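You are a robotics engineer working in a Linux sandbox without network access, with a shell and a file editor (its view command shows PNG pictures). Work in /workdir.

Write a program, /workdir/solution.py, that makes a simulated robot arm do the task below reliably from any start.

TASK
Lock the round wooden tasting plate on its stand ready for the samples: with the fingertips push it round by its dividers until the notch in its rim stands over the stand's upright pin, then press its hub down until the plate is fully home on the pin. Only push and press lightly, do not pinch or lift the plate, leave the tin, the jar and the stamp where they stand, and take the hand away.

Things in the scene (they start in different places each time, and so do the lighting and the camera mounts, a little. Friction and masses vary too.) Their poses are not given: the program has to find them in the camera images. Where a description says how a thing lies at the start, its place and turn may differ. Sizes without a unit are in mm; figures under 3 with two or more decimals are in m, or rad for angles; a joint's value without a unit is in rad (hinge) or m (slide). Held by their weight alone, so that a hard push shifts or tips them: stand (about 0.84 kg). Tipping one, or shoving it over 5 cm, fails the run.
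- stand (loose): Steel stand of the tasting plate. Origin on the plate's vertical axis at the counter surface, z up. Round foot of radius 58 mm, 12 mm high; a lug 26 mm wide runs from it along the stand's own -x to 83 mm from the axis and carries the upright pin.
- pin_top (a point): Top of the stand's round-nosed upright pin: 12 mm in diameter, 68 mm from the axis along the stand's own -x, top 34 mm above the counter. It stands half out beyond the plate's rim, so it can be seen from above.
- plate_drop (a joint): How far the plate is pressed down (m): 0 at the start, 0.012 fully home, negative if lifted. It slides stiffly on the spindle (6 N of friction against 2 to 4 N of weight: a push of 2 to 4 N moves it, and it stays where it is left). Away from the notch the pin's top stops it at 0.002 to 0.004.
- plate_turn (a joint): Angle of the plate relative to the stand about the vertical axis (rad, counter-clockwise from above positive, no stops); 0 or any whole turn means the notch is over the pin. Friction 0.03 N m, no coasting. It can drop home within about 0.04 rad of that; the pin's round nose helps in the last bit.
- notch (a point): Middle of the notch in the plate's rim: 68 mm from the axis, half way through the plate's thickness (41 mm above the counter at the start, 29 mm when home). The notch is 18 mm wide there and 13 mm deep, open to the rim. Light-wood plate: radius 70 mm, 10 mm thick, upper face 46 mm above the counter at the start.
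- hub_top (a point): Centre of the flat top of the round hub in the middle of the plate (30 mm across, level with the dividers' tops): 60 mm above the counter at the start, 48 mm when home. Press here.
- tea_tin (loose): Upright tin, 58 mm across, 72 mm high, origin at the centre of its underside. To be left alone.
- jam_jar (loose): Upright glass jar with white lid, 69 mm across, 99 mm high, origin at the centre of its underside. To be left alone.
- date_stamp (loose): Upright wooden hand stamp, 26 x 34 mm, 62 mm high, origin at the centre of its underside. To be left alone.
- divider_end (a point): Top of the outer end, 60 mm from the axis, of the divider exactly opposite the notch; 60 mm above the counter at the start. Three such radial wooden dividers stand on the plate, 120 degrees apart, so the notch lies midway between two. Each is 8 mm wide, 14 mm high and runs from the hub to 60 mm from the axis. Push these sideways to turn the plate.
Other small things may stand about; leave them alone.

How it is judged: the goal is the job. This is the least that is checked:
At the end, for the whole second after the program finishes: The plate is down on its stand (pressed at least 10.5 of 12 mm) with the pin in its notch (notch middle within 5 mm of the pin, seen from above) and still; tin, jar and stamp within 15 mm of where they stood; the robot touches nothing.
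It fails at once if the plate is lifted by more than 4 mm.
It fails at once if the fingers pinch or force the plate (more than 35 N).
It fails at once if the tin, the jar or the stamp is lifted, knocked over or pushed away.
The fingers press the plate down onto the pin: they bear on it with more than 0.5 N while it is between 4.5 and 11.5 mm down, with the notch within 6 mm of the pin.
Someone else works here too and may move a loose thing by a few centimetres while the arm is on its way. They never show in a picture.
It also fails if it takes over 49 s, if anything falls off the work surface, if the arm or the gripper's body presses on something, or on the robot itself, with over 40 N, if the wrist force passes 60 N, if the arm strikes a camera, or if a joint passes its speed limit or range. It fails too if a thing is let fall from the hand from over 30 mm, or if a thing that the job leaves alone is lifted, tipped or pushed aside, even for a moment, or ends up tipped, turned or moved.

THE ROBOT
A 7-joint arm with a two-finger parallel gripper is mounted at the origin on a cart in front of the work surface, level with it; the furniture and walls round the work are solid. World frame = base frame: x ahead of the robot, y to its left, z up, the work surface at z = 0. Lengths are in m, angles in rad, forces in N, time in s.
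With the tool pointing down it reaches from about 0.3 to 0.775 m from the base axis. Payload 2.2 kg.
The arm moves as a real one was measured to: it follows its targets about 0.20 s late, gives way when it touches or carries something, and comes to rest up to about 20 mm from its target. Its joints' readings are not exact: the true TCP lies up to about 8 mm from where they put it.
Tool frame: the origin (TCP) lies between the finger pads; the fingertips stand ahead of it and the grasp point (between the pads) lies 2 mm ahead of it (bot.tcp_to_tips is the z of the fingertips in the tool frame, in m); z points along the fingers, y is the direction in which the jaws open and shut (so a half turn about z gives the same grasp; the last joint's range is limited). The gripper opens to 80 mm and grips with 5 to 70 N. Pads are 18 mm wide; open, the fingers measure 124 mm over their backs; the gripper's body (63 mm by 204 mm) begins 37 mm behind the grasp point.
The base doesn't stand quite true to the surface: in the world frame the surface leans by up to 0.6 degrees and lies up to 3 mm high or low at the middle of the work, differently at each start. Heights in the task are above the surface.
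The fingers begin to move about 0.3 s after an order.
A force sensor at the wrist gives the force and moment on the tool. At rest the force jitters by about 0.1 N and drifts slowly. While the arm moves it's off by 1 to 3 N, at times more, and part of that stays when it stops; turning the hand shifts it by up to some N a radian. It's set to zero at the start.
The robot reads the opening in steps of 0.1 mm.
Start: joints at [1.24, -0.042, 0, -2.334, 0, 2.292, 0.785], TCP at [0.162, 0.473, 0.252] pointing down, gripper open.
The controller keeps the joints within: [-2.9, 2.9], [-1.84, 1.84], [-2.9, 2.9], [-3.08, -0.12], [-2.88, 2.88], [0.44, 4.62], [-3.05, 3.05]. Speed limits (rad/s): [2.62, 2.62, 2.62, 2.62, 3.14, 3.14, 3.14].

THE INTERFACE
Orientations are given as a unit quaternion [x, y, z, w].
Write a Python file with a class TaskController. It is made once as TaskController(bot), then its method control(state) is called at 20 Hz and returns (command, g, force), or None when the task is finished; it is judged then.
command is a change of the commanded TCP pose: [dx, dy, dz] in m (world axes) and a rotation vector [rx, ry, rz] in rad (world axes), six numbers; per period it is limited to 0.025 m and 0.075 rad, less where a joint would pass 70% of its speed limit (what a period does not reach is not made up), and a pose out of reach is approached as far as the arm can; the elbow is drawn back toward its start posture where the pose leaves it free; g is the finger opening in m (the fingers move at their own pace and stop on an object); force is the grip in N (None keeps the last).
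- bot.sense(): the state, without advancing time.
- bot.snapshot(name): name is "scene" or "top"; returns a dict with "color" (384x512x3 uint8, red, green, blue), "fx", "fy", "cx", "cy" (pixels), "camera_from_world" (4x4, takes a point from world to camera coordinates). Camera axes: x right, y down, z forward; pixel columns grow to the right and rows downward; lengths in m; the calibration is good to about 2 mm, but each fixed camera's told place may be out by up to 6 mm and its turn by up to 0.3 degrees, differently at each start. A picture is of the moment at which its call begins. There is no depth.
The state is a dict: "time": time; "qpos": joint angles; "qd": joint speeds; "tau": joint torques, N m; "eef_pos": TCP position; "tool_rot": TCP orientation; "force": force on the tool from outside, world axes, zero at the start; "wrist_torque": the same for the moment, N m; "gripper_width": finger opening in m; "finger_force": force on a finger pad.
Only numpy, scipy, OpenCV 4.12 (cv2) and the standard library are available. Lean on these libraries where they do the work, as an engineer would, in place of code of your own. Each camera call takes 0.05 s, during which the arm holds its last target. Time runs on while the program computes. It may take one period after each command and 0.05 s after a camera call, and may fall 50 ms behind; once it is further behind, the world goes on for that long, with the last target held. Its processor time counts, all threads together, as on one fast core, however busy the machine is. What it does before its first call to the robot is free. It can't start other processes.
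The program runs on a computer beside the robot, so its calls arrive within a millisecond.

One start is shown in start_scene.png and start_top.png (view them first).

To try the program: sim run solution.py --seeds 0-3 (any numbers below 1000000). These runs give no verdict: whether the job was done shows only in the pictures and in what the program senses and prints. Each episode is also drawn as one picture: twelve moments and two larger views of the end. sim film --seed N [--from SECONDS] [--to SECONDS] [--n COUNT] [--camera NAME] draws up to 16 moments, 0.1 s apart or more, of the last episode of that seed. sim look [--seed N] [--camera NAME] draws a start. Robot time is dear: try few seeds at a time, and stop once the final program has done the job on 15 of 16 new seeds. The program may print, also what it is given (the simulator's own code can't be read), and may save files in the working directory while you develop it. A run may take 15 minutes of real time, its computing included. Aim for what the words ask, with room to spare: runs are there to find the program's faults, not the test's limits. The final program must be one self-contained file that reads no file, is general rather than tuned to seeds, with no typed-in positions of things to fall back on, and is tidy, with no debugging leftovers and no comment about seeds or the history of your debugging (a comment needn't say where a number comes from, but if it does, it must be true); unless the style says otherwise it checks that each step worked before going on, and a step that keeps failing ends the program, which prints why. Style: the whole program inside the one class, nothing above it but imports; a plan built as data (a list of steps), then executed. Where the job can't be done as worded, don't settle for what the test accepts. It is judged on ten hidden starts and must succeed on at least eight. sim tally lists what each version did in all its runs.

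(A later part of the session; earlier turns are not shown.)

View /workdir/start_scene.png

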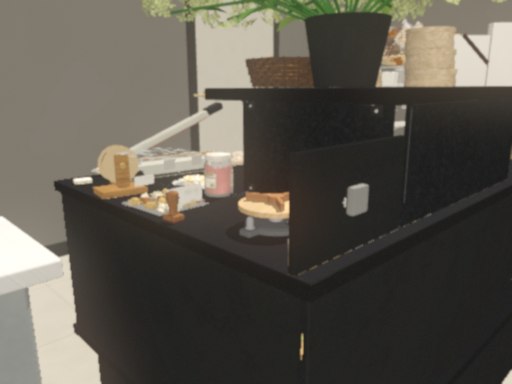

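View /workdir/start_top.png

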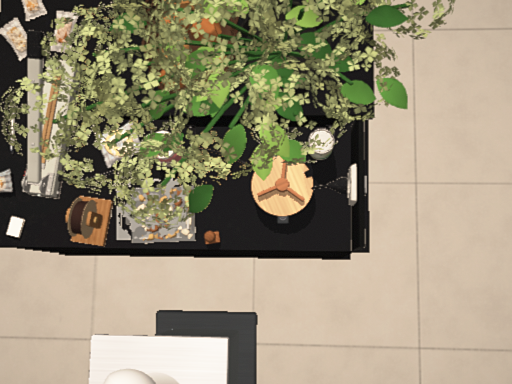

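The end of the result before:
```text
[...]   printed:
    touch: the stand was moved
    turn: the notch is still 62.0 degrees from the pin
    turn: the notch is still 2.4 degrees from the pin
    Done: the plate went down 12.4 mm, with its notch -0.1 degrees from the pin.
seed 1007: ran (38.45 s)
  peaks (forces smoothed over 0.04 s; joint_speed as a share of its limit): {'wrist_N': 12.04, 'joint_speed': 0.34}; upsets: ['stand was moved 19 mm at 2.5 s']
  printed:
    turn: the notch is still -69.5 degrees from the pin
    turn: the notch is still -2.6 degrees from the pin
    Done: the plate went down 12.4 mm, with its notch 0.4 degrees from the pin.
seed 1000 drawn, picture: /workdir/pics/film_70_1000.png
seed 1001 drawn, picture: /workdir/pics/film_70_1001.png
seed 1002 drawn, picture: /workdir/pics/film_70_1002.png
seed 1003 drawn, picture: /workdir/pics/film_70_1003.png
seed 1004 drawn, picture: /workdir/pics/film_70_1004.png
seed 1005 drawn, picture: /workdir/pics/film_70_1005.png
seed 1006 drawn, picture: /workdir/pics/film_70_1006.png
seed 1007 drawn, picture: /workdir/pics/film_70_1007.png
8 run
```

```bash
cd /workdir && sim run solution.py --seeds 1008-1015 2>&1 | tail -150
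```

```bash
cd /workdir && cat solution.py
```

```text
seed 1008: ran (22.4 s)
  peaks (forces smoothed over 0.04 s; joint_speed as a share of its limit): {'wrist_N': 7.18, 'joint_speed': 0.33}; upsets: ['stand was moved 19 mm at 2.7 s']
  printed:
    Done: the plate went down 12.4 mm, with its notch 1.1 degrees from the pin.
seed 1009: ran (44.3 s)
  peaks (forces smoothed over 0.04 s; joint_speed as a share of its limit): {'wrist_N': 12.15, 'joint_speed': 0.35}; upsets: ['stand was moved 32 mm at 2.6 s']
  printed:
    turn: the notch is still 3.2 degrees from the pin
    press: the hub went down 4.4 mm under 10.2 N
    press: the pin cannot be seen
    Stopped: 'press' keeps failing: the pin cannot be seen
seed 1010: ran (29.75 s)
  peaks (forces smoothed over 0.04 s; joint_speed as a share of its limit): {'wrist_N': 7.42, 'joint_speed': 0.34}
  printed:
    turn: the notch is still 1.9 degrees from the pin
    Done: the plate went down 12.4 mm, with its notch -0.3 degrees from the pin.
seed 1011: ran (26.9 s)
  peaks (forces smoothed over 0.04 s; joint_speed as a share of its limit): {'wrist_N': 11.07, 'joint_speed': 0.34}; upsets: ['stand was moved 32 mm at 4.4 s']
  printed:
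    touch: the stand was moved
    Done: the plate went down 12.4 mm, with its notch -0.2 degrees from the pin.
seed 1012: ran (36.4 s)
  peaks (forces smoothed over 0.04 s; joint_speed as a share of its limit): {'wrist_N': 10.77, 'joint_speed': 0.33}
  printed:
    turn: the notch is still -54.9 degrees from the pin
    turn: the notch is still -2.0 degrees from the pin
    Done: the plate went down 12.6 mm, with its notch 0.4 degrees from the pin.
seed 1013: ran (34.75 s)
  peaks (forces smoothed over 0.04 s; joint_speed as a share of its limit): {'wrist_N': 10.72, 'joint_speed': 0.33}; upsets: ['stand was moved 30 mm at 4.4 s']
  printed:
    touch: the stand was moved
    turn: the notch is still 53.9 degrees from the pin
    Done: the plate went down 12.4 mm, with its notch 1.3 degrees from the pin.
seed 1014: ran (38.05 s)
  peaks (forces smoothed over 0.04 s; joint_speed as a share of its limit): {'wrist_N': 6.53, 'joint_speed': 0.34}
  printed:
    turn: the notch is still 72.3 degrees from the pin
    turn: the notch is still 2.7 degrees from the pin
    Done: the plate went down 12.2 mm, with its notch 0.1 degrees from the pin.
seed 1015: ran (33.6 s)
  peaks (forces smoothed over 0.04 s; joint_speed as a share of its limit): {'wrist_N': 9.07, 'joint_speed': 0.33}; upsets: ['stand was moved 29 mm at 4.6 s']
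  printed:
    touch: the stand was moved
    turn: the notch is still -25.6 degrees from the pin
    Done: the plate went down 12.3 mm, with its notch -1.3 degrees from the pin.
seed 1008 drawn, picture: /workdir/pics/film_78_1008.png
seed 1009 drawn, picture: /workdir/pics/film_78_1009.png
seed 1010 drawn, picture: /workdir/pics/film_78_1010.png
seed 1011 drawn, picture: /workdir/pics/film_78_1011.png
seed 1012 drawn, picture: /workdir/pics/film_78_1012.png
seed 1013 drawn, picture: /workdir/pics/film_78_1013.png
seed 1014 drawn, picture: /workdir/pics/film_78_1014.png
seed 1015 drawn, picture: /workdir/pics/film_78_1015.png
8 run
```

```text
from collections import deque

import cv2
import numpy as np
from scipy.integrate import trapezoid
from scipy.ndimage import gaussian_filter1d
from scipy.optimize import least_squares
from scipy.spatial.transform import Rotation


class TaskController:
    """Turns the tasting plate's notch over the pin with shut fingers, then presses it home.

    The top camera gives the plate's axis and the directions of notch and pin whenever the hand
    is drawn back. A very light touch on the hub gives the height. Comparing each push with the
    turn it caused teaches where the fingertips really are, so the next push is more exact.
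    """

    PERIOD = 0.05
    LAST_START = 42.0           # no step is begun later than this

    PLATE_RADIUS = 0.070
    FACE_Z = 0.046
    HUB_Z = 0.060
    LUG_Z = 0.012
    HOME_DROP = 0.012
    DIVIDERS = np.radians([60.0, 180.0, 300.0])     # from the notch
    DIVIDER_HALF_WIDTH = 0.004

    PUSH_RADIUS = 0.050         # at the end of a push
    SWEEP_RADIUS = 0.055        # before that: less force, and well clear of the hub
    RUN_UP = np.radians(55)     # the fingers come down at most this far behind a divider
    HOVER = 0.018               # fingertips above the dividers between pushes
    TOUCH_FORCE = 0.75          # well below what slides the plate down onto the pin
    PRESS_FORCE = 9.0

    # The arm's links (offset, length, quarter turns of twist) and how far friction holds each
    # joint back from its target.
    LINKS = [(0, 0.333, 0), (0, 0, -1), (0, 0.316, 1), (0.0825, 0, 1),
             (-0.0825, 0.384, -1), (0, 0, 1), (0.088, 0, 1)]
    JOINT_SLACK = np.array([0.006, 0.016, 0.004, 0.013, 0.014, 0.008, 0.016])
    CAP_HEIGHT = 0.30           # the wrist's cap above the TCP
    CAP_OUTWARD = 0.0045        # and away from the base
    TRIM_GAIN = np.array([0.075, 0.075, 0.05, 0.04, 0.04, 0.04])

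    def __init__(self, bot):
        self.bot = bot
        self.state = bot.sense()

        # Wanted pose, the correction that makes the arm reach it, and the pose last commanded.
        self.position = np.array(self.state["eef_pos"])
        self.rotation = Rotation.from_quat(self.state["tool_rot"])
        self.trim = np.zeros(6)
        self.trimming = True
        self.heading = np.zeros(7)  # which way each joint last had to move, from -1 to 1
        self.sent = (self.position, self.rotation)
        self.recent = deque([self.sent] * 4, maxlen=4)
        self.due = self.position    # where an arm with the same lag but no friction would be

        self.centre = self.notch = self.pin = self.side_view = None
        self.hub_top = None         # height of the raised hub, as the arm's joints put it
        self.drop = 0.0             # how far the plate has been pressed down
        self.dragged = 0.0          # how far the stand has slid during pushes

        # Fingertip model: x and y offset from the arm's reading, half width, half thickness.
        self.tips = np.array([0.0, 0.0, 0.008, 0.0148])
        self.tips_covariance = np.diag(np.square([0.003, 0.003, 0.0004, 0.0004]))

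        # A step returns None, or what is wrong; the plan then goes on from its "retry" step.
        self.plan = [
            dict(name="find", action=self.look, tries=3, retry="find"),
            dict(name="approach", action=self.approach, tries=1, retry="approach"),
            dict(name="recheck", action=self.look_again, tries=3, retry="recheck"),
            dict(name="sight", action=self.sight_wrist, tries=3, retry="sight"),
            dict(name="touch", action=self.touch_hub, tries=3, retry="touch"),
            dict(name="turn", action=self.turn_plate, tries=8, retry="turn"),
            dict(name="press", action=self.press_home, tries=3, retry="turn"),
            dict(name="inspect", action=self.inspect, tries=2, retry="inspect"),
        ]
        self.running = self.execute()

    # ---------------------------------------------------------------- execution

    def control(self, state):
        self.state = state
        try:
            next(self.running)
        except StopIteration:
            return None
        return self.servo(), 0.0, 20.0

    def execute(self):
        names = [step["name"] for step in self.plan]
        failures = dict.fromkeys(names, 0)
        index = 0
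        try:
            while index < len(self.plan):
                step = self.plan[index]
                if self.state["time"] > self.LAST_START and step["name"] != "inspect":
                    raise RuntimeError(f"no time left for '{step['name']}'")
                fault = yield from step["action"]()
                if fault is None:
                    index += 1
                    continue
                failures[step["name"]] += 1
                if failures[step["name"]] >= step["tries"]:
                    raise RuntimeError(f"'{step['name']}' keeps failing: {fault}")
                print(f"{step['name']}: {fault}")
                index = names.index(step["retry"])
            print(f"Done: the plate went down {self.drop * 1000:.1f} mm, with its notch "
                  f"{np.degrees(self.misalignment()):.1f} degrees from the pin.")
        except RuntimeError as reason:
            print(f"Stopped: {reason}")

    # ---------------------------------------------------------------- steps

    def approach(self):
        """Swing round the base, short of the things on the counter, to the waiting place."""
        start, end = self.position, self.waiting_place()
        radii = [np.hypot(*start[:2]), 0.36, 0.36, np.hypot(*end[:2])]
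        bearings = [np.arctan2(start[1], start[0]), np.arctan2(end[1], end[0])]

        def swing(u):
            xy = np.interp(u, [0, 0.5, 0.7, 1], radii) * self.unit(np.interp(u, [0, 1], bearings))
            return np.r_[xy, start[2] + (end[2] - start[2]) * u ** 5]

        yield from self.follow(swing, 3.3, self.hand_turn())
        yield from self.wait(0.1)
        if np.linalg.norm(self.state["eef_pos"] - end) > 0.05:
            return "the hand did not reach its waiting place"

    def sight_wrist(self):
        """Compare where the top camera sees the wrist's dark round cap with where the arm puts it."""
        shot, tcp = self.bot.snapshot("top"), self.state["eef_pos"]
        cap = tcp - Rotation.from_quat(self.state["tool_rot"]).apply([0, 0, self.CAP_HEIGHT])
        expected = cap[:2] + self.CAP_OUTWARD * tcp[:2] / np.linalg.norm(tcp[:2])
        grid = expected + 0.001 * np.moveaxis(np.mgrid[-65:66, -65:66], 0, -1)
        brightness = np.log(self.colours(shot, grid, cap[2]).mean(0) + 20)
        radius = np.hypot(*np.mgrid[-39:40, -39:40])
        light, dark = (radius > 34) & (radius < 37.5), (radius > 28.5) & (radius < 32)
        edge = np.float32(light / light.sum() - dark / dark.sum())
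        match = cv2.matchTemplate(brightness, edge, cv2.TM_CCORR)
        yield
        if match.max() < 0.15:
            return "the wrist cannot be seen"
        self.tips[:2] = 0.001 * (np.unravel_index(match.argmax(), match.shape) - np.array(match.shape) // 2)

    def touch_hub(self):
        """Find the hub's height without sliding the plate down, which would jam it on the pin."""
        self.hub_top = None
        yield from self.hover_over_hub(self.HUB_Z + self.HOVER)
        if self.stand_has_moved():
            return (yield from self.look_again()) or "the stand was moved"
        yield from self.move_to(self.at_height(self.HUB_Z + 0.012), duration=0.4)
        forces = deque([self.state["force"][2]] * 5, maxlen=14)
        while self.hub_top is None and self.tip_height() > self.HUB_Z - 0.012:
            self.position = self.position - [0, 0, 0.0065 * self.PERIOD]
            yield
            forces.append(self.state["force"][2])
            if min(forces[-2], forces[-1]) - np.median(list(forces)[:-4]) > self.TOUCH_FORCE:
                self.hub_top = self.tip_height() + self.drop
        self.position = self.at_height((self.hub_top or self.HUB_Z) + self.HOVER)
        yield from self.wait(0.3)
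        if self.hub_top is None:
            return (yield from self.look_again()) or "the fingers did not meet the hub"

    def turn_plate(self):
        """Push once, look, and learn from the outcome."""
        if self.is_aligned():
            return None
        sense, divider, goal = self.choose_push()
        start = divider - sense * self.run_up(sense, divider)
        yield from self.move_to(self.on_circle(start, self.SWEEP_RADIUS, self.HOVER), self.hand_turn())
        yield from self.settle()
        if self.stand_has_moved():
            return (yield from self.look_again()) or "the stand was moved"

        track = []
        for _ in self.push(sense, start, goal):
            if self.tip_height() < self.hub_top - self.drop - 0.002:
                track.append(self.state["eef_pos"][:2])
            yield

        centre, notch = self.centre, self.notch
        fault = yield from self.look_again()
        if fault:
            return fault
        shift = np.linalg.norm(self.centre - centre)
        turned = self.wrap(self.notch - notch - (goal - divider)) + goal - divider
        if shift > 0.008:
            self.dragged += shift
            if self.dragged > 0.04:
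                raise RuntimeError("the stand slides along instead of the plate turning")
        elif abs(turned - (goal - divider)) > 0.5 or not track:
            print("turn: the fingers lost the divider, so the hub's height is measured again")
            if (yield from self.touch_hub()):
                raise RuntimeError("the fingers lost the divider and cannot find the hub")
        else:
            self.learn(sense, divider + turned, np.array(track[-20:]), abs(turned) > 0.008)
        if not self.is_aligned():
            return f"the notch is still {np.degrees(self.misalignment()):.1f} degrees from the pin"

    def press_home(self):
        """Bear on the hub until it stops, and check how far it went."""
        yield from self.hover_over_hub(self.hub_top + self.HOVER)
        if self.stand_has_moved():
            return (yield from self.look_again()) or "the stand was moved"
        yield from self.move_to(self.at_height(self.hub_top + 0.005), duration=0.45)
        yield from self.wait(0.1)
        self.trimming = False
        unloaded = self.state["force"][2]
        floor = self.at_height(self.hub_top - 0.04)[2]
        while self.state["force"][2] - unloaded < self.PRESS_FORCE and self.position[2] > floor:
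            self.position = self.position - [0, 0, 0.016 * self.PERIOD]
            yield
        yield from self.wait(0.3)
        self.drop = max(self.hub_top - self.tip_height(), 0.0)
        force = self.state["force"][2] - unloaded
        yield from self.move_to(self.at_height(self.hub_top + self.HOVER), duration=0.6)
        self.trimming = True
        yield from self.wait(0.15)
        if self.drop < self.HOME_DROP - 0.002 or force < 0.6 * self.PRESS_FORCE:
            fault = yield from self.look_again()
            return fault or f"the hub went down {self.drop * 1000:.1f} mm under {force:.1f} N"

    def inspect(self):
        """Take the hand away and see that the pin is in the notch."""
        fault = yield from self.look_again()
        if fault is None and abs(self.misalignment()) > 0.07:
            return "the notch is not on the pin"
        return fault

    # ---------------------------------------------------------------- pushing

    def misalignment(self):
        return self.wrap(self.pin - self.notch)

    def is_aligned(self):
        """Keep well inside the plate's play; with no time for another push, rely on the pin's nose."""
        allowed = np.interp(self.state["time"], [26, 32, 33], [0.026, 0.035, 0.07])
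        return abs(self.misalignment()) < allowed

    def free_arc(self):
        """The directions from the axis between which the fingers may work.

        Beyond them the hand's body would come near the back wall, the covered tray and the jar
        on the left, or the socket on the right.
        """
        x, y = self.centre
        back = np.degrees(np.arccos(np.clip((0.528 - x) / self.PUSH_RADIUS, -1, 1)))
        first = max(back, np.interp(y, [-0.30, -0.26, -0.22, -0.20, -0.16], [65, 80, 112, 132, 155]))
        last = min(360 - back, np.interp(y, [-0.30, -0.28, -0.22], [235, 285, 315]))
        lacking = max(160 - (last - first), 0)      # any narrower and no divider may be in reach
        return np.radians([first - lacking / 2, last + lacking / 2])

    def choose_push(self):
        """Sense of the turn, and present and wanted direction of the divider to push."""
        error = self.misalignment()
        sense = np.sign(error)
        arc = self.free_arc()
        middle, half_arc = arc.mean(), np.ptp(arc) / 2
        options = []
        for divider in self.notch + self.DIVIDERS:
            along = sense * self.wrap(divider - middle)
            room = half_arc + np.radians(20) - along
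            if along - self.run_up(sense, divider) < -half_arc or room <= 0:
                continue
            turn = min(abs(error), room)
            doubt = self.doubt(sense, divider + sense * turn)
            off_middle = abs(along + turn - np.radians(20))
            options.append((-turn, doubt + 0.0003 * off_middle, divider, doubt))
        turn, _, divider, doubt = min(options)
        # Stop short by the doubt about the fingertips, so as not to have to push back.
        short = min(max(doubt - 0.001, 0) / self.PUSH_RADIUS, abs(error) / 2)
        return sense, divider, divider + sense * min(-turn, abs(error) - short)

    def contact_row(self, sense, divider):
        """Dotted with the fingertip model: how far the fingers reach past the TCP toward a divider."""
        normal = sense * self.unit(divider + np.pi / 2)
        return np.r_[normal, np.abs(normal @ self.hand_turn().as_matrix()[:2, :2])]

    def doubt(self, sense, divider):
        row = self.contact_row(sense, divider)
        return np.sqrt(row @ self.tips_covariance @ row)

    def angle_behind(self, sense, divider, clearance=0.0):
        """How far round from a divider the fingers' middle is when they clear it by so much."""
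        reach = self.contact_row(sense, divider)[2:] @ self.tips[2:] + self.DIVIDER_HALF_WIDTH
        return np.arcsin(min((reach + clearance) / self.PUSH_RADIUS, 1))

    def run_up(self, sense, divider):
        clearance = 0.009 + 2 * self.doubt(sense, divider)
        return min(self.angle_behind(sense, divider, clearance), self.RUN_UP)

    def gap(self, sense, divider, xy):
        """Distance from the fingers, with the TCP at xy, to a divider in the given direction."""
        row = self.contact_row(sense, divider)
        return (self.centre - xy) @ row[:2] - row @ self.tips - self.DIVIDER_HALF_WIDTH

    def learn(self, sense, divider, track, has_turned):
        """Kalman update: at their furthest the fingers touched the divider where it now stands."""
        row = self.contact_row(sense, divider)
< truncated lines 303-325 >
... goes about half way down the dividers.
        depth = 0.0065 + self.tips[3] * abs(self.hand_turn().as_matrix()[2, 1])
        yield from self.move_to(self.on_circle(angle, self.SWEEP_RADIUS, -depth), duration=0.7, stop=blocked)
        yield from self.wait(0.15)
        end = goal - sense * self.angle_behind(sense, goal)
        speed, last_gap, radius = 0.0, np.inf, self.SWEEP_RADIUS
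        while not blocked():
            left = sense * (end - angle) * self.PUSH_RADIUS
            gap = self.gap(sense, goal, self.state["eef_pos"][:2])
            # The arm runs on for about two periods after it is told to turn back.
            if left < -0.01 or (left < 0.01 and gap < min(2 * (last_gap - gap), 0.001)):
                break
            last_gap = gap
            speed = min(speed + 0.007, np.clip(2.2 * (left - 0.001), 0.007, 0.048))
            angle += sense * speed * self.PERIOD / self.PUSH_RADIUS
            radius = np.interp(left, [0.007, 0.022], [self.PUSH_RADIUS, self.SWEEP_RADIUS])
            self.position = self.on_circle(angle, radius, -depth)
            yield
        self.position = self.on_circle(angle - sense * 0.22, radius, -depth)
        yield from self.wait(0.2)
        yield from self.move_to(self.on_circle(angle - sense * 0.28, radius, self.HOVER), duration=0.4)
        yield from self.wait(0.15)

    # ---------------------------------------------------------------- motion

    def servo(self):
        """The pose change to command: the wanted pose, plus a trim that takes out the error left
        in slow motion, plus a lead that carries each joint through its friction."""
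        last_position, last_rotation = self.recent[-1]
        wanted = np.r_[self.position - last_position, (self.rotation * last_rotation.inv()).as_rotvec()]
        self.recent.append((self.position, self.rotation))
        late_position, late_rotation = self.recent[0]
        self.due = self.due + 0.35 * (late_position - self.due)
        twist = late_rotation * Rotation.from_quat(self.state["tool_rot"]).inv()
        error = np.r_[self.due - self.state["eef_pos"], twist.as_rotvec()] * self.trimming
        if np.linalg.norm(self.position - self.due) < 0.019:
            self.trim += self.TRIM_GAIN * error
            wanted += 0.45 * self.TRIM_GAIN * error

        jacobian = self.jacobian()
        self.heading = np.clip(self.heading + np.linalg.pinv(jacobian) @ wanted / 0.003, -1, 1)
        correction = self.trim + 0.9 * jacobian @ (self.JOINT_SLACK * self.heading)
        correction[2] += 0.3 * error[2]
        step = self.position + correction[:3] - self.sent[0]
        turn = (Rotation.from_rotvec(correction[3:]) * self.rotation * self.sent[1].inv()).as_rotvec()
        step *= 0.02 / max(np.linalg.norm(step), 0.02)
        turn *= 0.072 / max(np.linalg.norm(turn), 0.072)
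        self.sent = (self.sent[0] + step, Rotation.from_rotvec(turn) * self.sent[1])
        return np.r_[step, turn]

    def jacobian(self):
        origin, frame, columns = np.zeros(3), Rotation.identity(), []
        for (offset, length, twist), angle in zip(self.LINKS, self.state["qpos"]):
            origin = origin + frame.apply([offset, 0, 0])
            frame = frame * Rotation.from_euler("XZ", [twist * np.pi / 2, angle])
            axis = frame.apply([0, 0, 1])
            origin = origin + length * axis
            columns.append(np.r_[np.cross(axis, self.state["eef_pos"] - origin), axis])
        return np.transpose(columns)

    def hand_turn(self):
        """Fingers down, the hand's length pointing ahead between the side panel and the jar.

        The hand is turned so that the wrist's housing faces the robot and not the shelf, and it
        leans back a little, more so near the back wall.
        """
        x, y = self.centre
        yaw = np.interp(y, [-0.30, -0.26, -0.20, -0.17], [3, -10, -10, -2])
        lean = np.interp(x, [0.51, 0.545], [4, 9])
        return (Rotation.from_euler("ZY", [yaw, -lean], degrees=True)
                * Rotation.from_matrix([[0, -1, 0], [-1, 0, 0], [0, 0, -1]]))

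    def tip_reach(self, rotation):
        """How far the lowest edge of the shut fingertips is below the TCP."""
        return np.abs(rotation.as_matrix()[2, 1:]) @ [self.tips[3], self.bot.tcp_to_tips]

    def tip_height(self):
        return self.state["eef_pos"][2] - self.tip_reach(self.rotation)

    def at_height(self, height):
        """The wanted TCP position, raised or lowered to put the fingertips at this height."""
        return np.r_[self.position[:2], height + self.tip_reach(self.rotation)]

    def waiting_place(self):
        """In front of the plate, where the arm hides none of it from the top camera."""
        return np.array([min(self.centre[0] - 0.22, 0.27), -0.34, 0.125])

    def hover_over_hub(self, height):
        # The leaning fingers touch with their near edge, so the TCP goes a little past the axis.
        past = np.interp(self.centre[0], [0.50, 0.53], [0.007, 0.002])
        xy = self.centre - self.tips[:2] + [past, 0]
        yield from self.move_to(np.r_[xy, height + self.tip_reach(self.hand_turn())], self.hand_turn())
        yield from self.settle()

    def follow(self, path, duration, rotation=None, stop=None):
        first = self.rotation
        turn = np.zeros(3) if rotation is None else (rotation * first.inv()).as_rotvec()
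        for u in np.linspace(0, 1, round(duration / self.PERIOD) + 1)[1:]:
            if stop and stop():
                return
            u = u * u * (3 - 2 * u)
            self.position = path(u)
            self.rotation = Rotation.from_rotvec(u * turn) * first
            yield

    def move_to(self, target, rotation=None, duration=None, stop=None):
        start = self.position
        duration = duration or 0.5 + 3.0 * np.linalg.norm(target - start)
        yield from self.follow(lambda u: start + u * (target - start), duration, rotation, stop)

    def wait(self, duration):
        for _ in range(round(duration / self.PERIOD)):
            yield

    def settle(self):
        yield from self.wait(0.25)
        for _ in range(30):
            if np.linalg.norm(self.state["eef_pos"] - self.position) < 0.004:
                return
            yield

    # ---------------------------------------------------------------- vision

    def look_again(self):
        if np.linalg.norm(self.position - self.waiting_place()) > 0.01:
            yield from self.move_to(self.waiting_place(), self.hand_turn())
        yield from self.wait(0.2)
        return (yield from self.look())

    def look(self):
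        """Measure the plate's axis, notch and pin, and keep a side view to notice changes by."""
        self.side_view = self.bot.snapshot("scene")
        for _ in range(3):
            shot = self.bot.snapshot("top")
            centre, pin = self.find_centre(shot), None
            if centre is not None:
                self.centre, pin = centre, self.find_pin(shot, centre)
            if pin is not None:
                self.pin, self.notch = pin, self.find_notch(shot, centre)
                yield
                return None
            yield from self.wait(0.2)
        return "the plate cannot be seen" if centre is None else "the pin cannot be seen"

    def side_patch(self, shot):
        """How wood-coloured a scene camera picture is round the near left of the plate."""
        u, v = self.project(shot, self.centre, self.FACE_Z)
        patch = cv2.getRectSubPix(shot["color"], (96, 56), (round(u) - 22, round(v) + 8))
        _, green, blue = np.moveaxis(patch.astype(np.float32), -1, 0)
        return np.clip((green - blue) / (green + blue + 60), 0.05, 0.10)

    def stand_has_moved(self):
        """Whether the plate's rim has shifted in the side view since the last look."""
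        now, before = self.side_patch(self.bot.snapshot("scene")), self.side_patch(self.side_view)
        match = cv2.matchTemplate(now, before[16:-16, 24:-24], cv2.TM_CCOEFF_NORMED)
        _, best, _, (u, v) = cv2.minMaxLoc(match)
        return best < 0.5 or max(abs(u - 24), abs(v - 16)) > 1

    @staticmethod
    def wrap(angle):
        return (angle + np.pi) % (2 * np.pi) - np.pi

    @staticmethod
    def unit(angle):
        return np.stack([np.cos(angle), np.sin(angle)], -1)

    @staticmethod
    def project(shot, xy, z):
        pose = shot["camera_from_world"]
        seen = xy @ pose[:3, :2].T + z * pose[:3, 2] + pose[:3, 3]
        return (shot["fx"] * seen[..., 0] / seen[..., 2] + shot["cx"],
                shot["fy"] * seen[..., 1] / seen[..., 2] + shot["cy"])

    def colours(self, shot, xy, z):
        """Red, green and blue seen at a 2-D array of points on the level z."""
        u, v = np.float32(self.project(shot, xy, z))
        return np.moveaxis(cv2.remap(np.float32(shot["color"]), u, v, cv2.INTER_LINEAR), -1, 0)

    def strips(self, shot, centre, z, angles, along, across):
        """Colours on a radial rectangle at each angle, indexed [colour, angle, along, across]."""
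        out = self.unit(angles)[:, None, None]
        side = self.unit(angles + np.pi / 2)[:, None, None]
        xy = centre + out * along[:, None, None] + side * across[:, None]
        seen = self.colours(shot, xy.reshape(len(angles), -1, 2), z)
        return seen.reshape(3, len(angles), len(along), len(across))

    @staticmethod
    def is_wood(red, green, blue):
        return (red > 110) & (red > green - 3) & (red - blue > 40)

    @staticmethod
    def is_leaf(red, green, blue):
        return (green > red + 2) & (green > 1.2 * blue + 6)

    @staticmethod
    def band_edges(profile, across, half_width):
        """The two edges of a bright band that lies near the middle of a profile."""
        slope = gaussian_filter1d(profile, 0.0012 / (across[1] - across[0]), order=1)
        edges = []
        for sign in (1, -1):
            weight = np.where(np.abs(across + sign * half_width) < 0.004, sign * slope, 0)
            edges.append(np.average(across, weights=np.maximum(weight - 0.5 * weight.max(), 1e-9)))
        return np.array(edges)

    def find_centre(self, shot):
        """The plate's axis: a wooden disc of the right size, then a circle fitted to its rim."""
        cell = 0.004
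        grid = np.moveaxis(np.mgrid[0.25:0.8:cell, -0.55:0.15:cell], 0, -1)
        seen = self.colours(shot, grid, self.FACE_Z)
        evidence = np.where(self.is_leaf(*seen), 0, np.where(self.is_wood(*seen), 1, -1))
        radius = np.hypot(*np.mgrid[-22:23, -22:23]) * cell
        disc, ring = radius < 0.068, (radius > 0.074) & (radius < 0.088)
        match = cv2.filter2D(np.float32(evidence), -1, disc / disc.sum() - ring / ring.sum())
        centre = grid.reshape(-1, 2)[match.argmax()]

        angles = np.radians(np.arange(0, 360, 2.0))
        rim_z = self.FACE_Z - self.drop - 0.005
        for reach in (0.012, 0.006):
            radii = self.PLATE_RADIUS + np.linspace(-reach, reach, 25)
            seen = self.strips(shot, centre, rim_z, angles, radii, np.zeros(1))[..., 0]
            red = seen[0]
            clean = (self.is_wood(*seen[..., 0]) & (red[:, -1] < 0.5 * red[:, 0])
                     & ~self.is_leaf(*seen).any(1))
            if clean.sum() < 35:
                return None
            red = red[clean]
            filled = np.clip((red - red[:, -1:]) / (red[:, :1] - red[:, -1:]), 0, 1)
            edge = radii[0] + trapezoid(filled, radii)
            rim = centre + edge[:, None] * self.unit(angles[clean])
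            fit = least_squares(lambda p: np.linalg.norm(rim - p[:2], axis=1) - p[2],
                                [*centre, self.PLATE_RADIUS], loss="cauchy", f_scale=0.0007)
            centre = fit.x[:2]
        if abs(fit.x[2] - self.PLATE_RADIUS) > 0.003 or (np.abs(fit.fun) < 0.0015).sum() < 35:
            return None
        return centre

    def find_pin(self, shot, centre):
        """Direction of the pin, from the grey lug that carries it over the dark counter."""
        angles = np.radians(np.arange(0, 360, 1.0))
        across = np.linspace(-0.021, 0.021, 15)
        seen = self.strips(shot, centre, self.LUG_Z, angles, np.array([0.077, 0.080]), across)
        red, green, blue = seen
        grey = np.where(np.maximum(red, green) < 1.25 * blue + 15, blue, 0)
        grey[self.is_leaf(*seen)] = 0
        inside = np.percentile(grey.mean(1)[:, np.abs(across) < 0.011], 25, axis=1)
        beside = np.where(self.is_leaf(*seen), 0.5 * inside[:, None, None], blue).mean(1)
        outside = beside[:, np.abs(across) > 0.016].max(1)
        contrast = gaussian_filter1d((inside - outside) / (inside + 30), 1.0, mode="wrap")
        if contrast.max() < 0.1:
            return None

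        pin = angles[[contrast.argmax()]]
        along, across = np.linspace(0.074, 0.081, 8), np.linspace(-0.022, 0.022, 89)
        for _ in range(2):
            seen = self.strips(shot, centre, self.LUG_Z, pin, along, across)[:, 0]
            level = np.median(seen[2][:, np.abs(across) < 0.012])
            edges = self.band_edges(np.minimum(seen[2], level).mean(0), across, 0.013)
            leafy = self.is_leaf(*seen).mean(0)
            clear = [max(1 - 5 * leafy[np.abs(across - at) < 0.005].mean(), 0.01) for at in (-0.013, 0.013)]
            pin = pin + np.average(edges + [0.0125, -0.0125], weights=clear) / along.mean()
        return pin[0]

    def find_notch(self, shot, centre):
        """Direction of the notch: midway between two dividers, where the rim has a gap."""
        angles = np.radians(np.arange(0, 360, 0.25))
        red, green, blue = self.strips(shot, centre, self.HUB_Z - self.drop - 0.003, angles,
                                       np.linspace(0.024, 0.057, 12), np.linspace(-0.003, 0.003, 3))
        tint = (red - green) / (red + green + 20)
        plain, dark = np.percentile(tint[self.is_wood(red, green, blue)], [50, 95])
        spokes = np.clip((tint - plain) / (dark - plain) - 0.4, 0, 0.6).mean((1, 2))
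        spokes = gaussian_filter1d(spokes.reshape(3, -1).sum(0), 6, mode="wrap")
        options = angles[spokes.argmax()] + self.DIVIDERS

        seen = self.strips(shot, centre, self.FACE_Z - self.drop, options,
                           np.linspace(0.061, 0.067, 4), np.linspace(-0.005, 0.005, 7))
        wood = self.is_wood(*seen)
        openness = 0.5 * (~wood & ~self.is_leaf(*seen)).mean((1, 2)) - wood.mean((1, 2))
        notch = options[[openness.argmax()]]

        # Where the notch's own edges are in plain view, they count as much as the dividers.
        along, across = np.linspace(0.059, 0.066, 8), np.linspace(-0.016, 0.016, 65)
        seen = self.strips(shot, centre, self.FACE_Z - self.drop - 0.003, notch, along, across)[:, 0]
        woodiness = seen[0] - seen[2]
        level = np.median(woodiness[:, np.abs(across) > 0.012])
        edges = self.band_edges(-np.minimum(woodiness, level).mean(0), across, 0.0075)
        if self.is_leaf(*seen).any():
            return notch[0]
        return notch[0] + 0.5 * edges.mean() / along.mean()
```

View /workdir/pics/film_78_1009.png

```bash
cd /workdir && python3 -c "
import cv2,numpy as np,glob
fs=sorted(glob.glob('pics/film_70_100*.png'))+sorted(glob.glob('pics/film_78_10*.png'))
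print(len(fs))
for k in range(2):
  t=[]
  for f in fs[8*k:8*k+8]:
    im=cv2.imread(f); a=im[675:,0:600].copy()
    cv2.putText(a,f[-8:-4],(10,60),0,1,(0,255,255),2); t.append(a)
  cv2.imwrite(f'pics/ends{k}.png',np.vstack([np.hstack(t[i:i+2]) for i in range(0,8,2)]))
"
```

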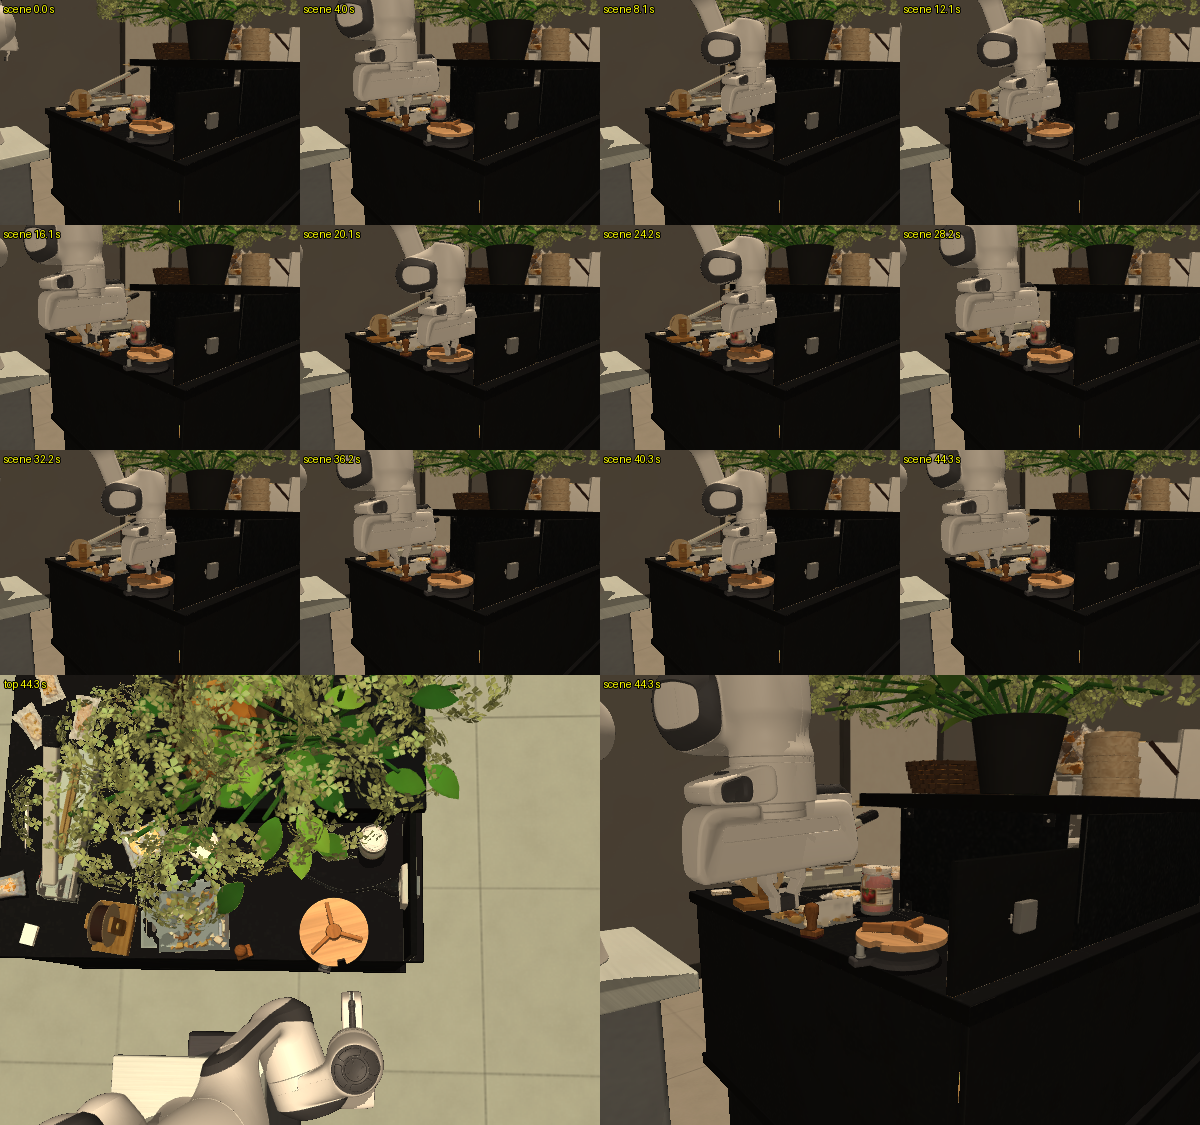

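```text
16
```

View /workdir/pics/ends0.png

View /workdir/pics/ends1.png

```bash
cd /workdir && python3 -c "
import cv2,numpy as np,glob
fs=sorted(glob.glob('pics/film_70_100*.png'))+sorted(glob.glob('pics/film_78_10*.png'))
t=[]
for f in fs:
    im=cv2.imread(f)
    a=im[80:160,70:200]; b=im[450+80:450+160,900+70:900+200]
    p=cv2.resize(np.hstack([a,b]),None,fx=3,fy=3,interpolation=cv2.INTER_CUBIC)
    p=(255*(p/255.)**0.7).astype(np.uint8)
    cv2.putText(p,f[-8:-4],(5,230),0,0.8,(0,255,255),2); t.append(p)
cv2.imwrite('pics/beforeafter.png',np.vstack([np.hstack(t[i:i+2]) for i in range(0,16,2)]))
"; sim tally
```

View /workdir/pics/beforeafter.png

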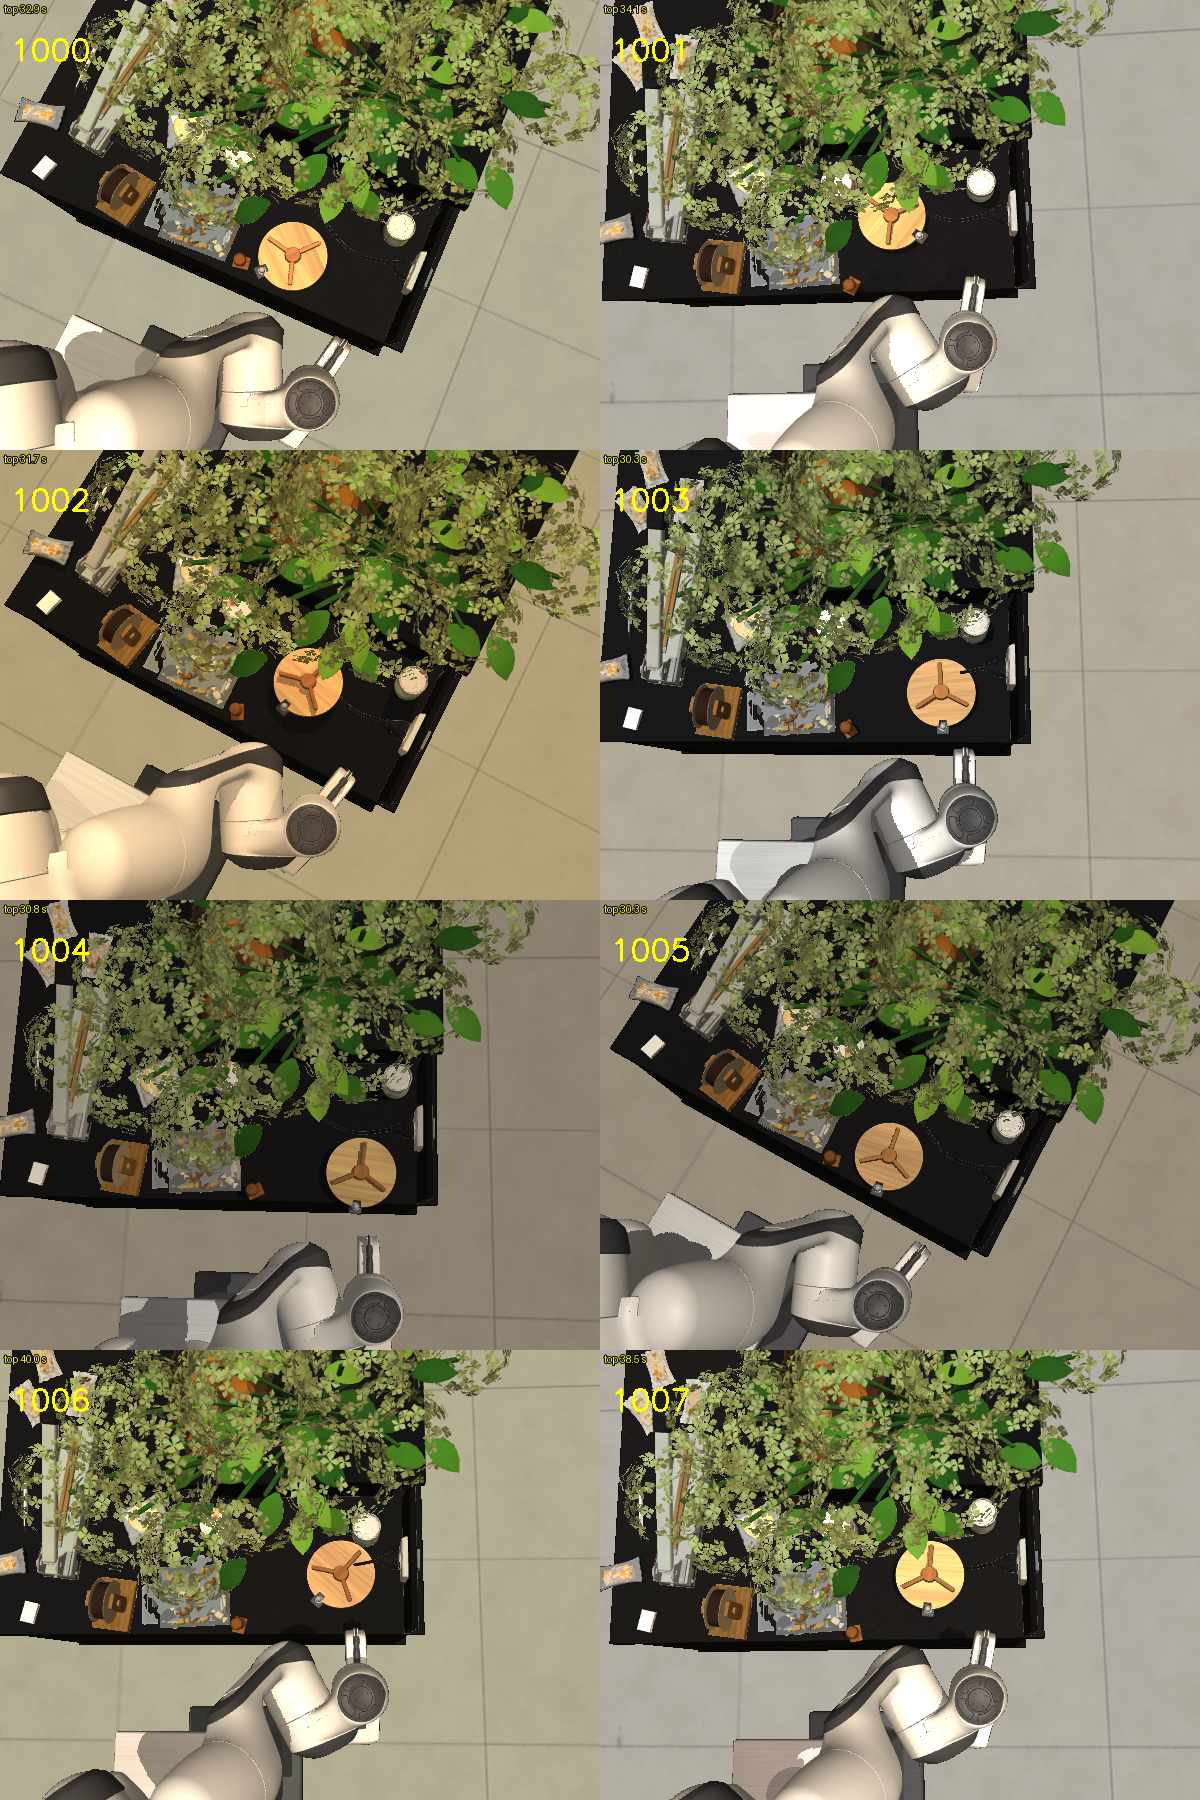

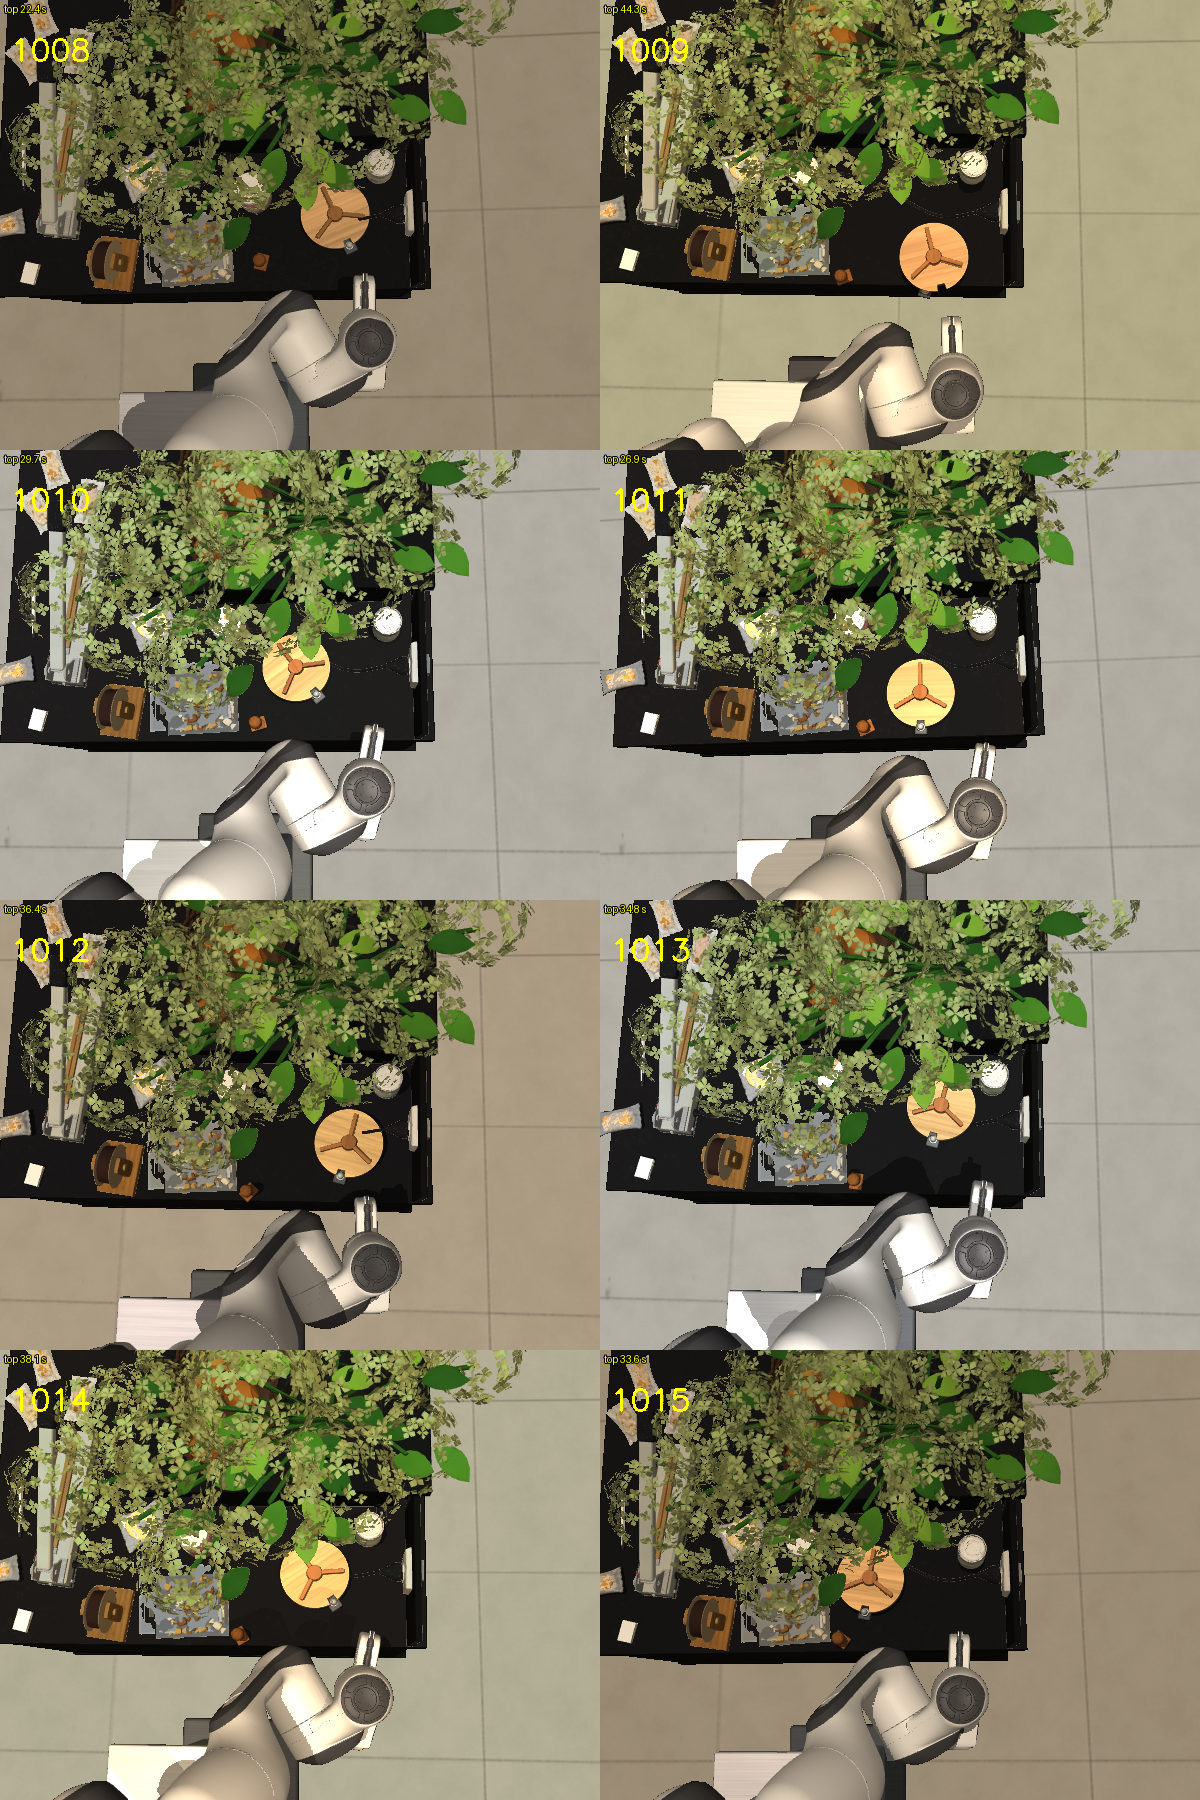

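```text
version 1, cap.py: 12 runs, on seeds 0-11; peak wrist force 0 N, highest fall 0 mm, largest shift of a thing to be left alone 0 mm
version 2, cap.py: 24 runs, on seeds 12-35; peak wrist force 0 N, highest fall 0 mm, largest shift of a thing to be left alone 0 mm
version 3, exp.py: 1 runs, on seeds 0; peak wrist force 5 N, highest fall 0 mm, largest shift of a thing to be left alone 0 mm
version 4, dev.py: 2 runs, on seeds 0-1; peak wrist force 10 N, highest fall 0 mm, largest shift of a thing to be left alone 0 mm
version 5, dev.py: 4 runs, on seeds 1-4; peak wrist force 12 N, highest fall 0 mm, largest shift of a thing to be left alone 0 mm
version 6, dev.py: 4 runs, on seeds 1-4; peak wrist force 12 N, highest fall 0 mm, largest shift of a thing to be left alone 0 mm
version 7, dev.py: 2 runs, on seeds 18,21; peak wrist force 12 N, highest fall 0 mm, largest shift of a thing to be left alone 0 mm
version 8, dev.py: 4 runs, on seeds 27,31-32,35; peak wrist force 18 N, highest fall 0 mm, largest shift of a thing to be left alone 0 mm
version 9, dev.py: 1 runs, on seeds 32; peak wrist force 18 N, highest fall 0 mm, largest shift of a thing to be left alone 0 mm
version 10, dev.py: 4 runs, on seeds 27,31-32,35; peak wrist force 11 N, highest fall 0 mm, largest shift of a thing to be left alone 0 mm
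version 11, dev.py: 4 runs, on seeds 12,19,32-33; peak wrist force 11 N, highest fall 0 mm, largest shift of a thing to be left alone 0 mm
version 12, solution.py as it stands: 16 runs, on seeds 1000-1015; peak wrist force 12 N, highest fall 0 mm, largest shift of a thing to be left alone 0 mm
```

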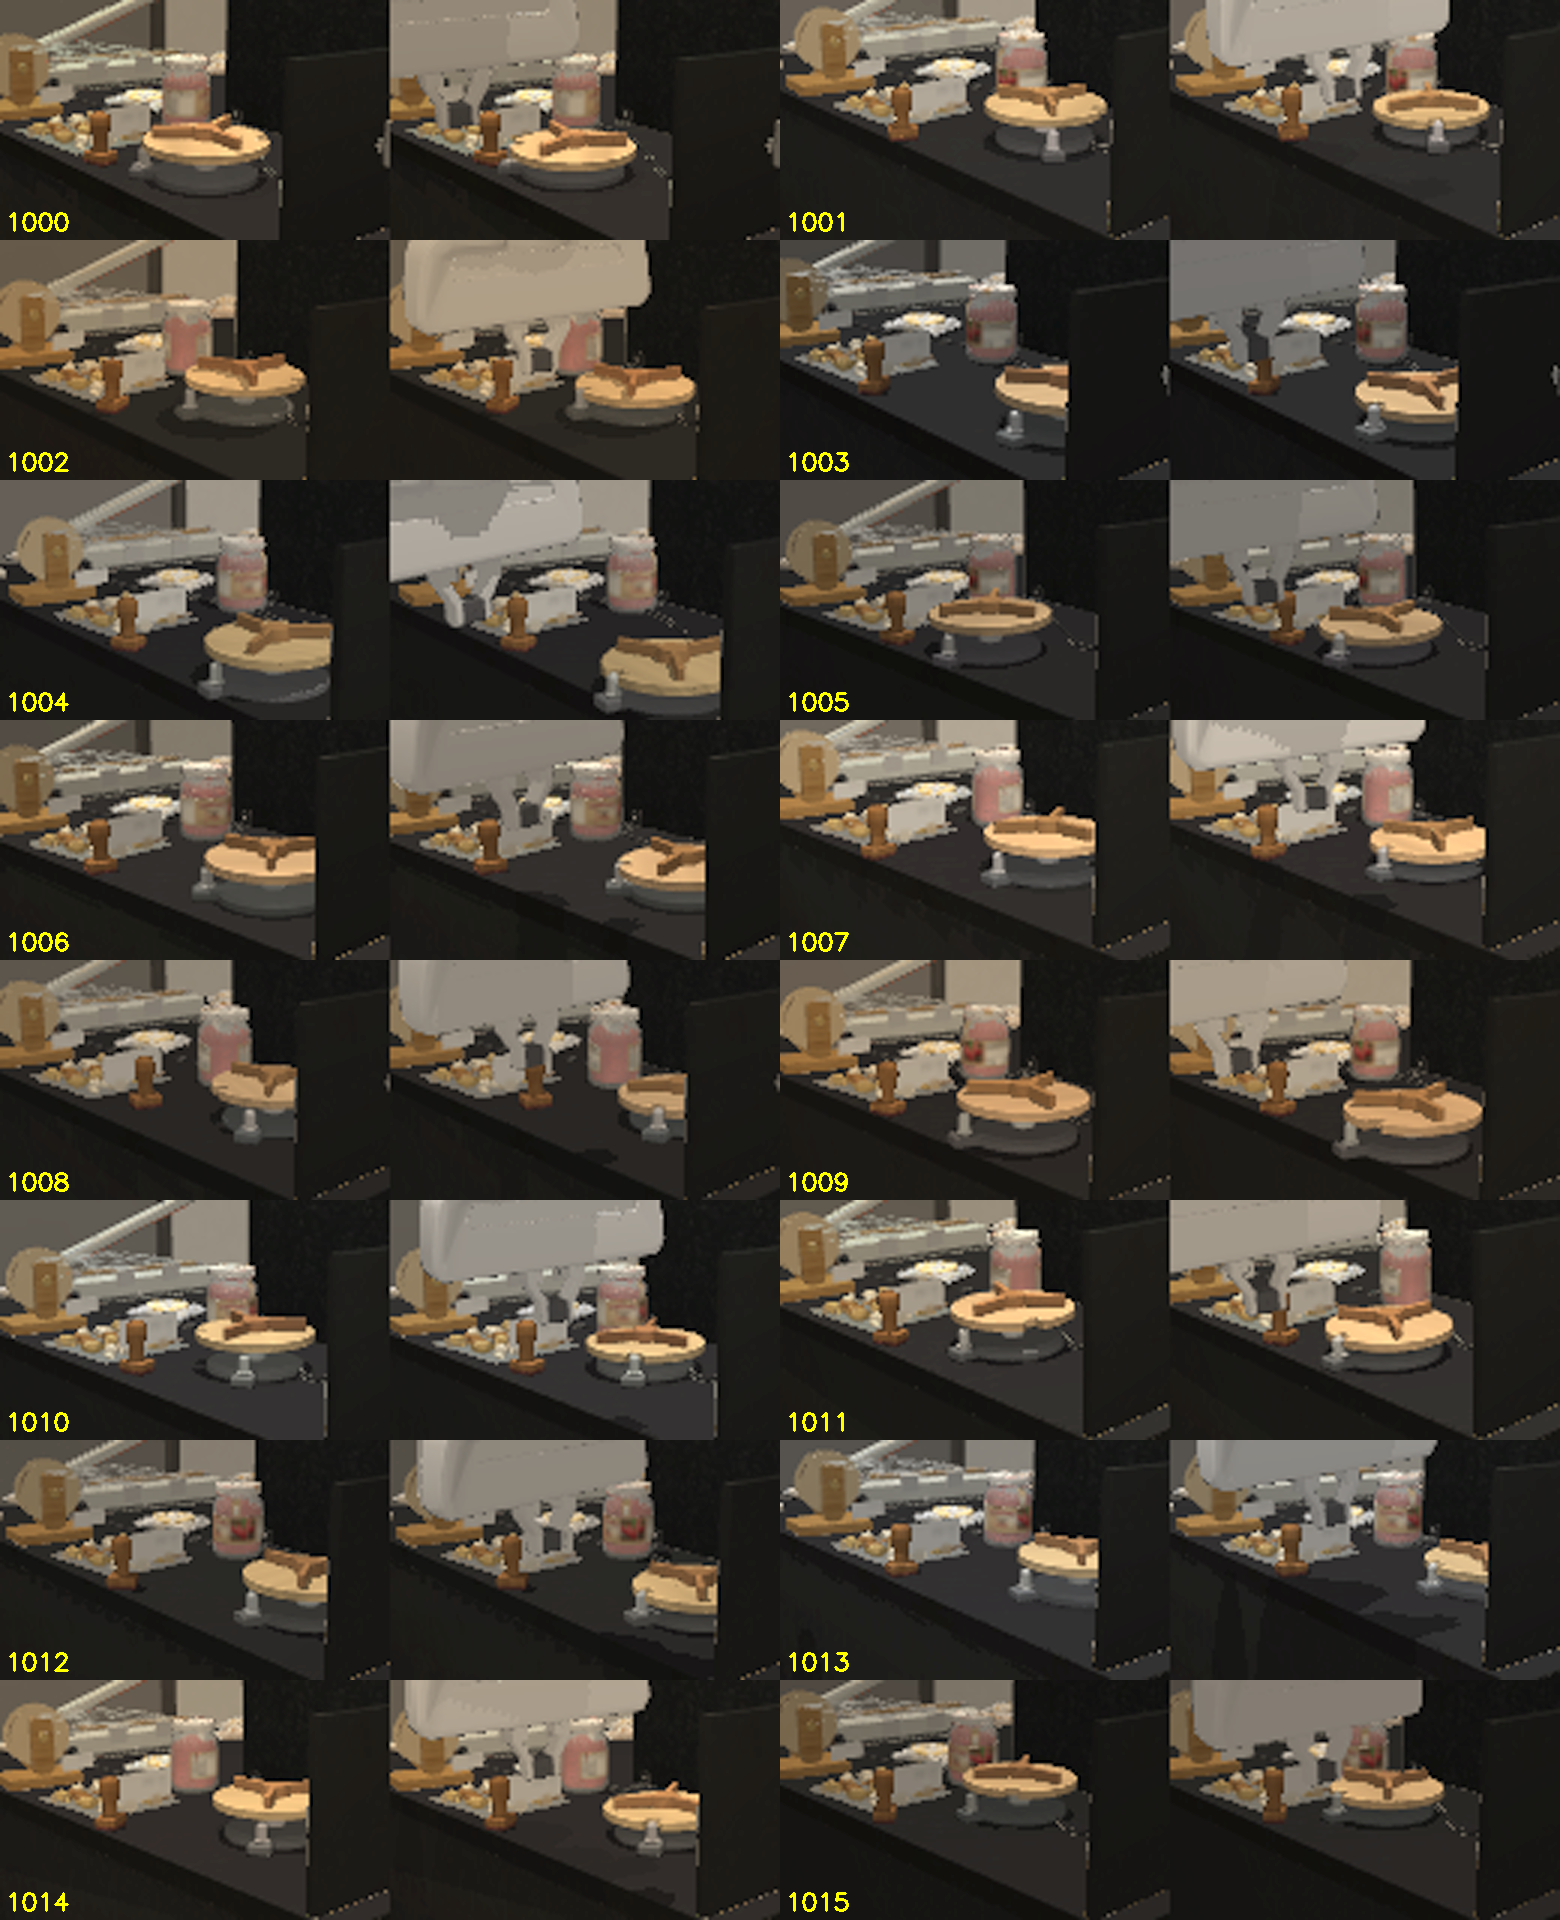

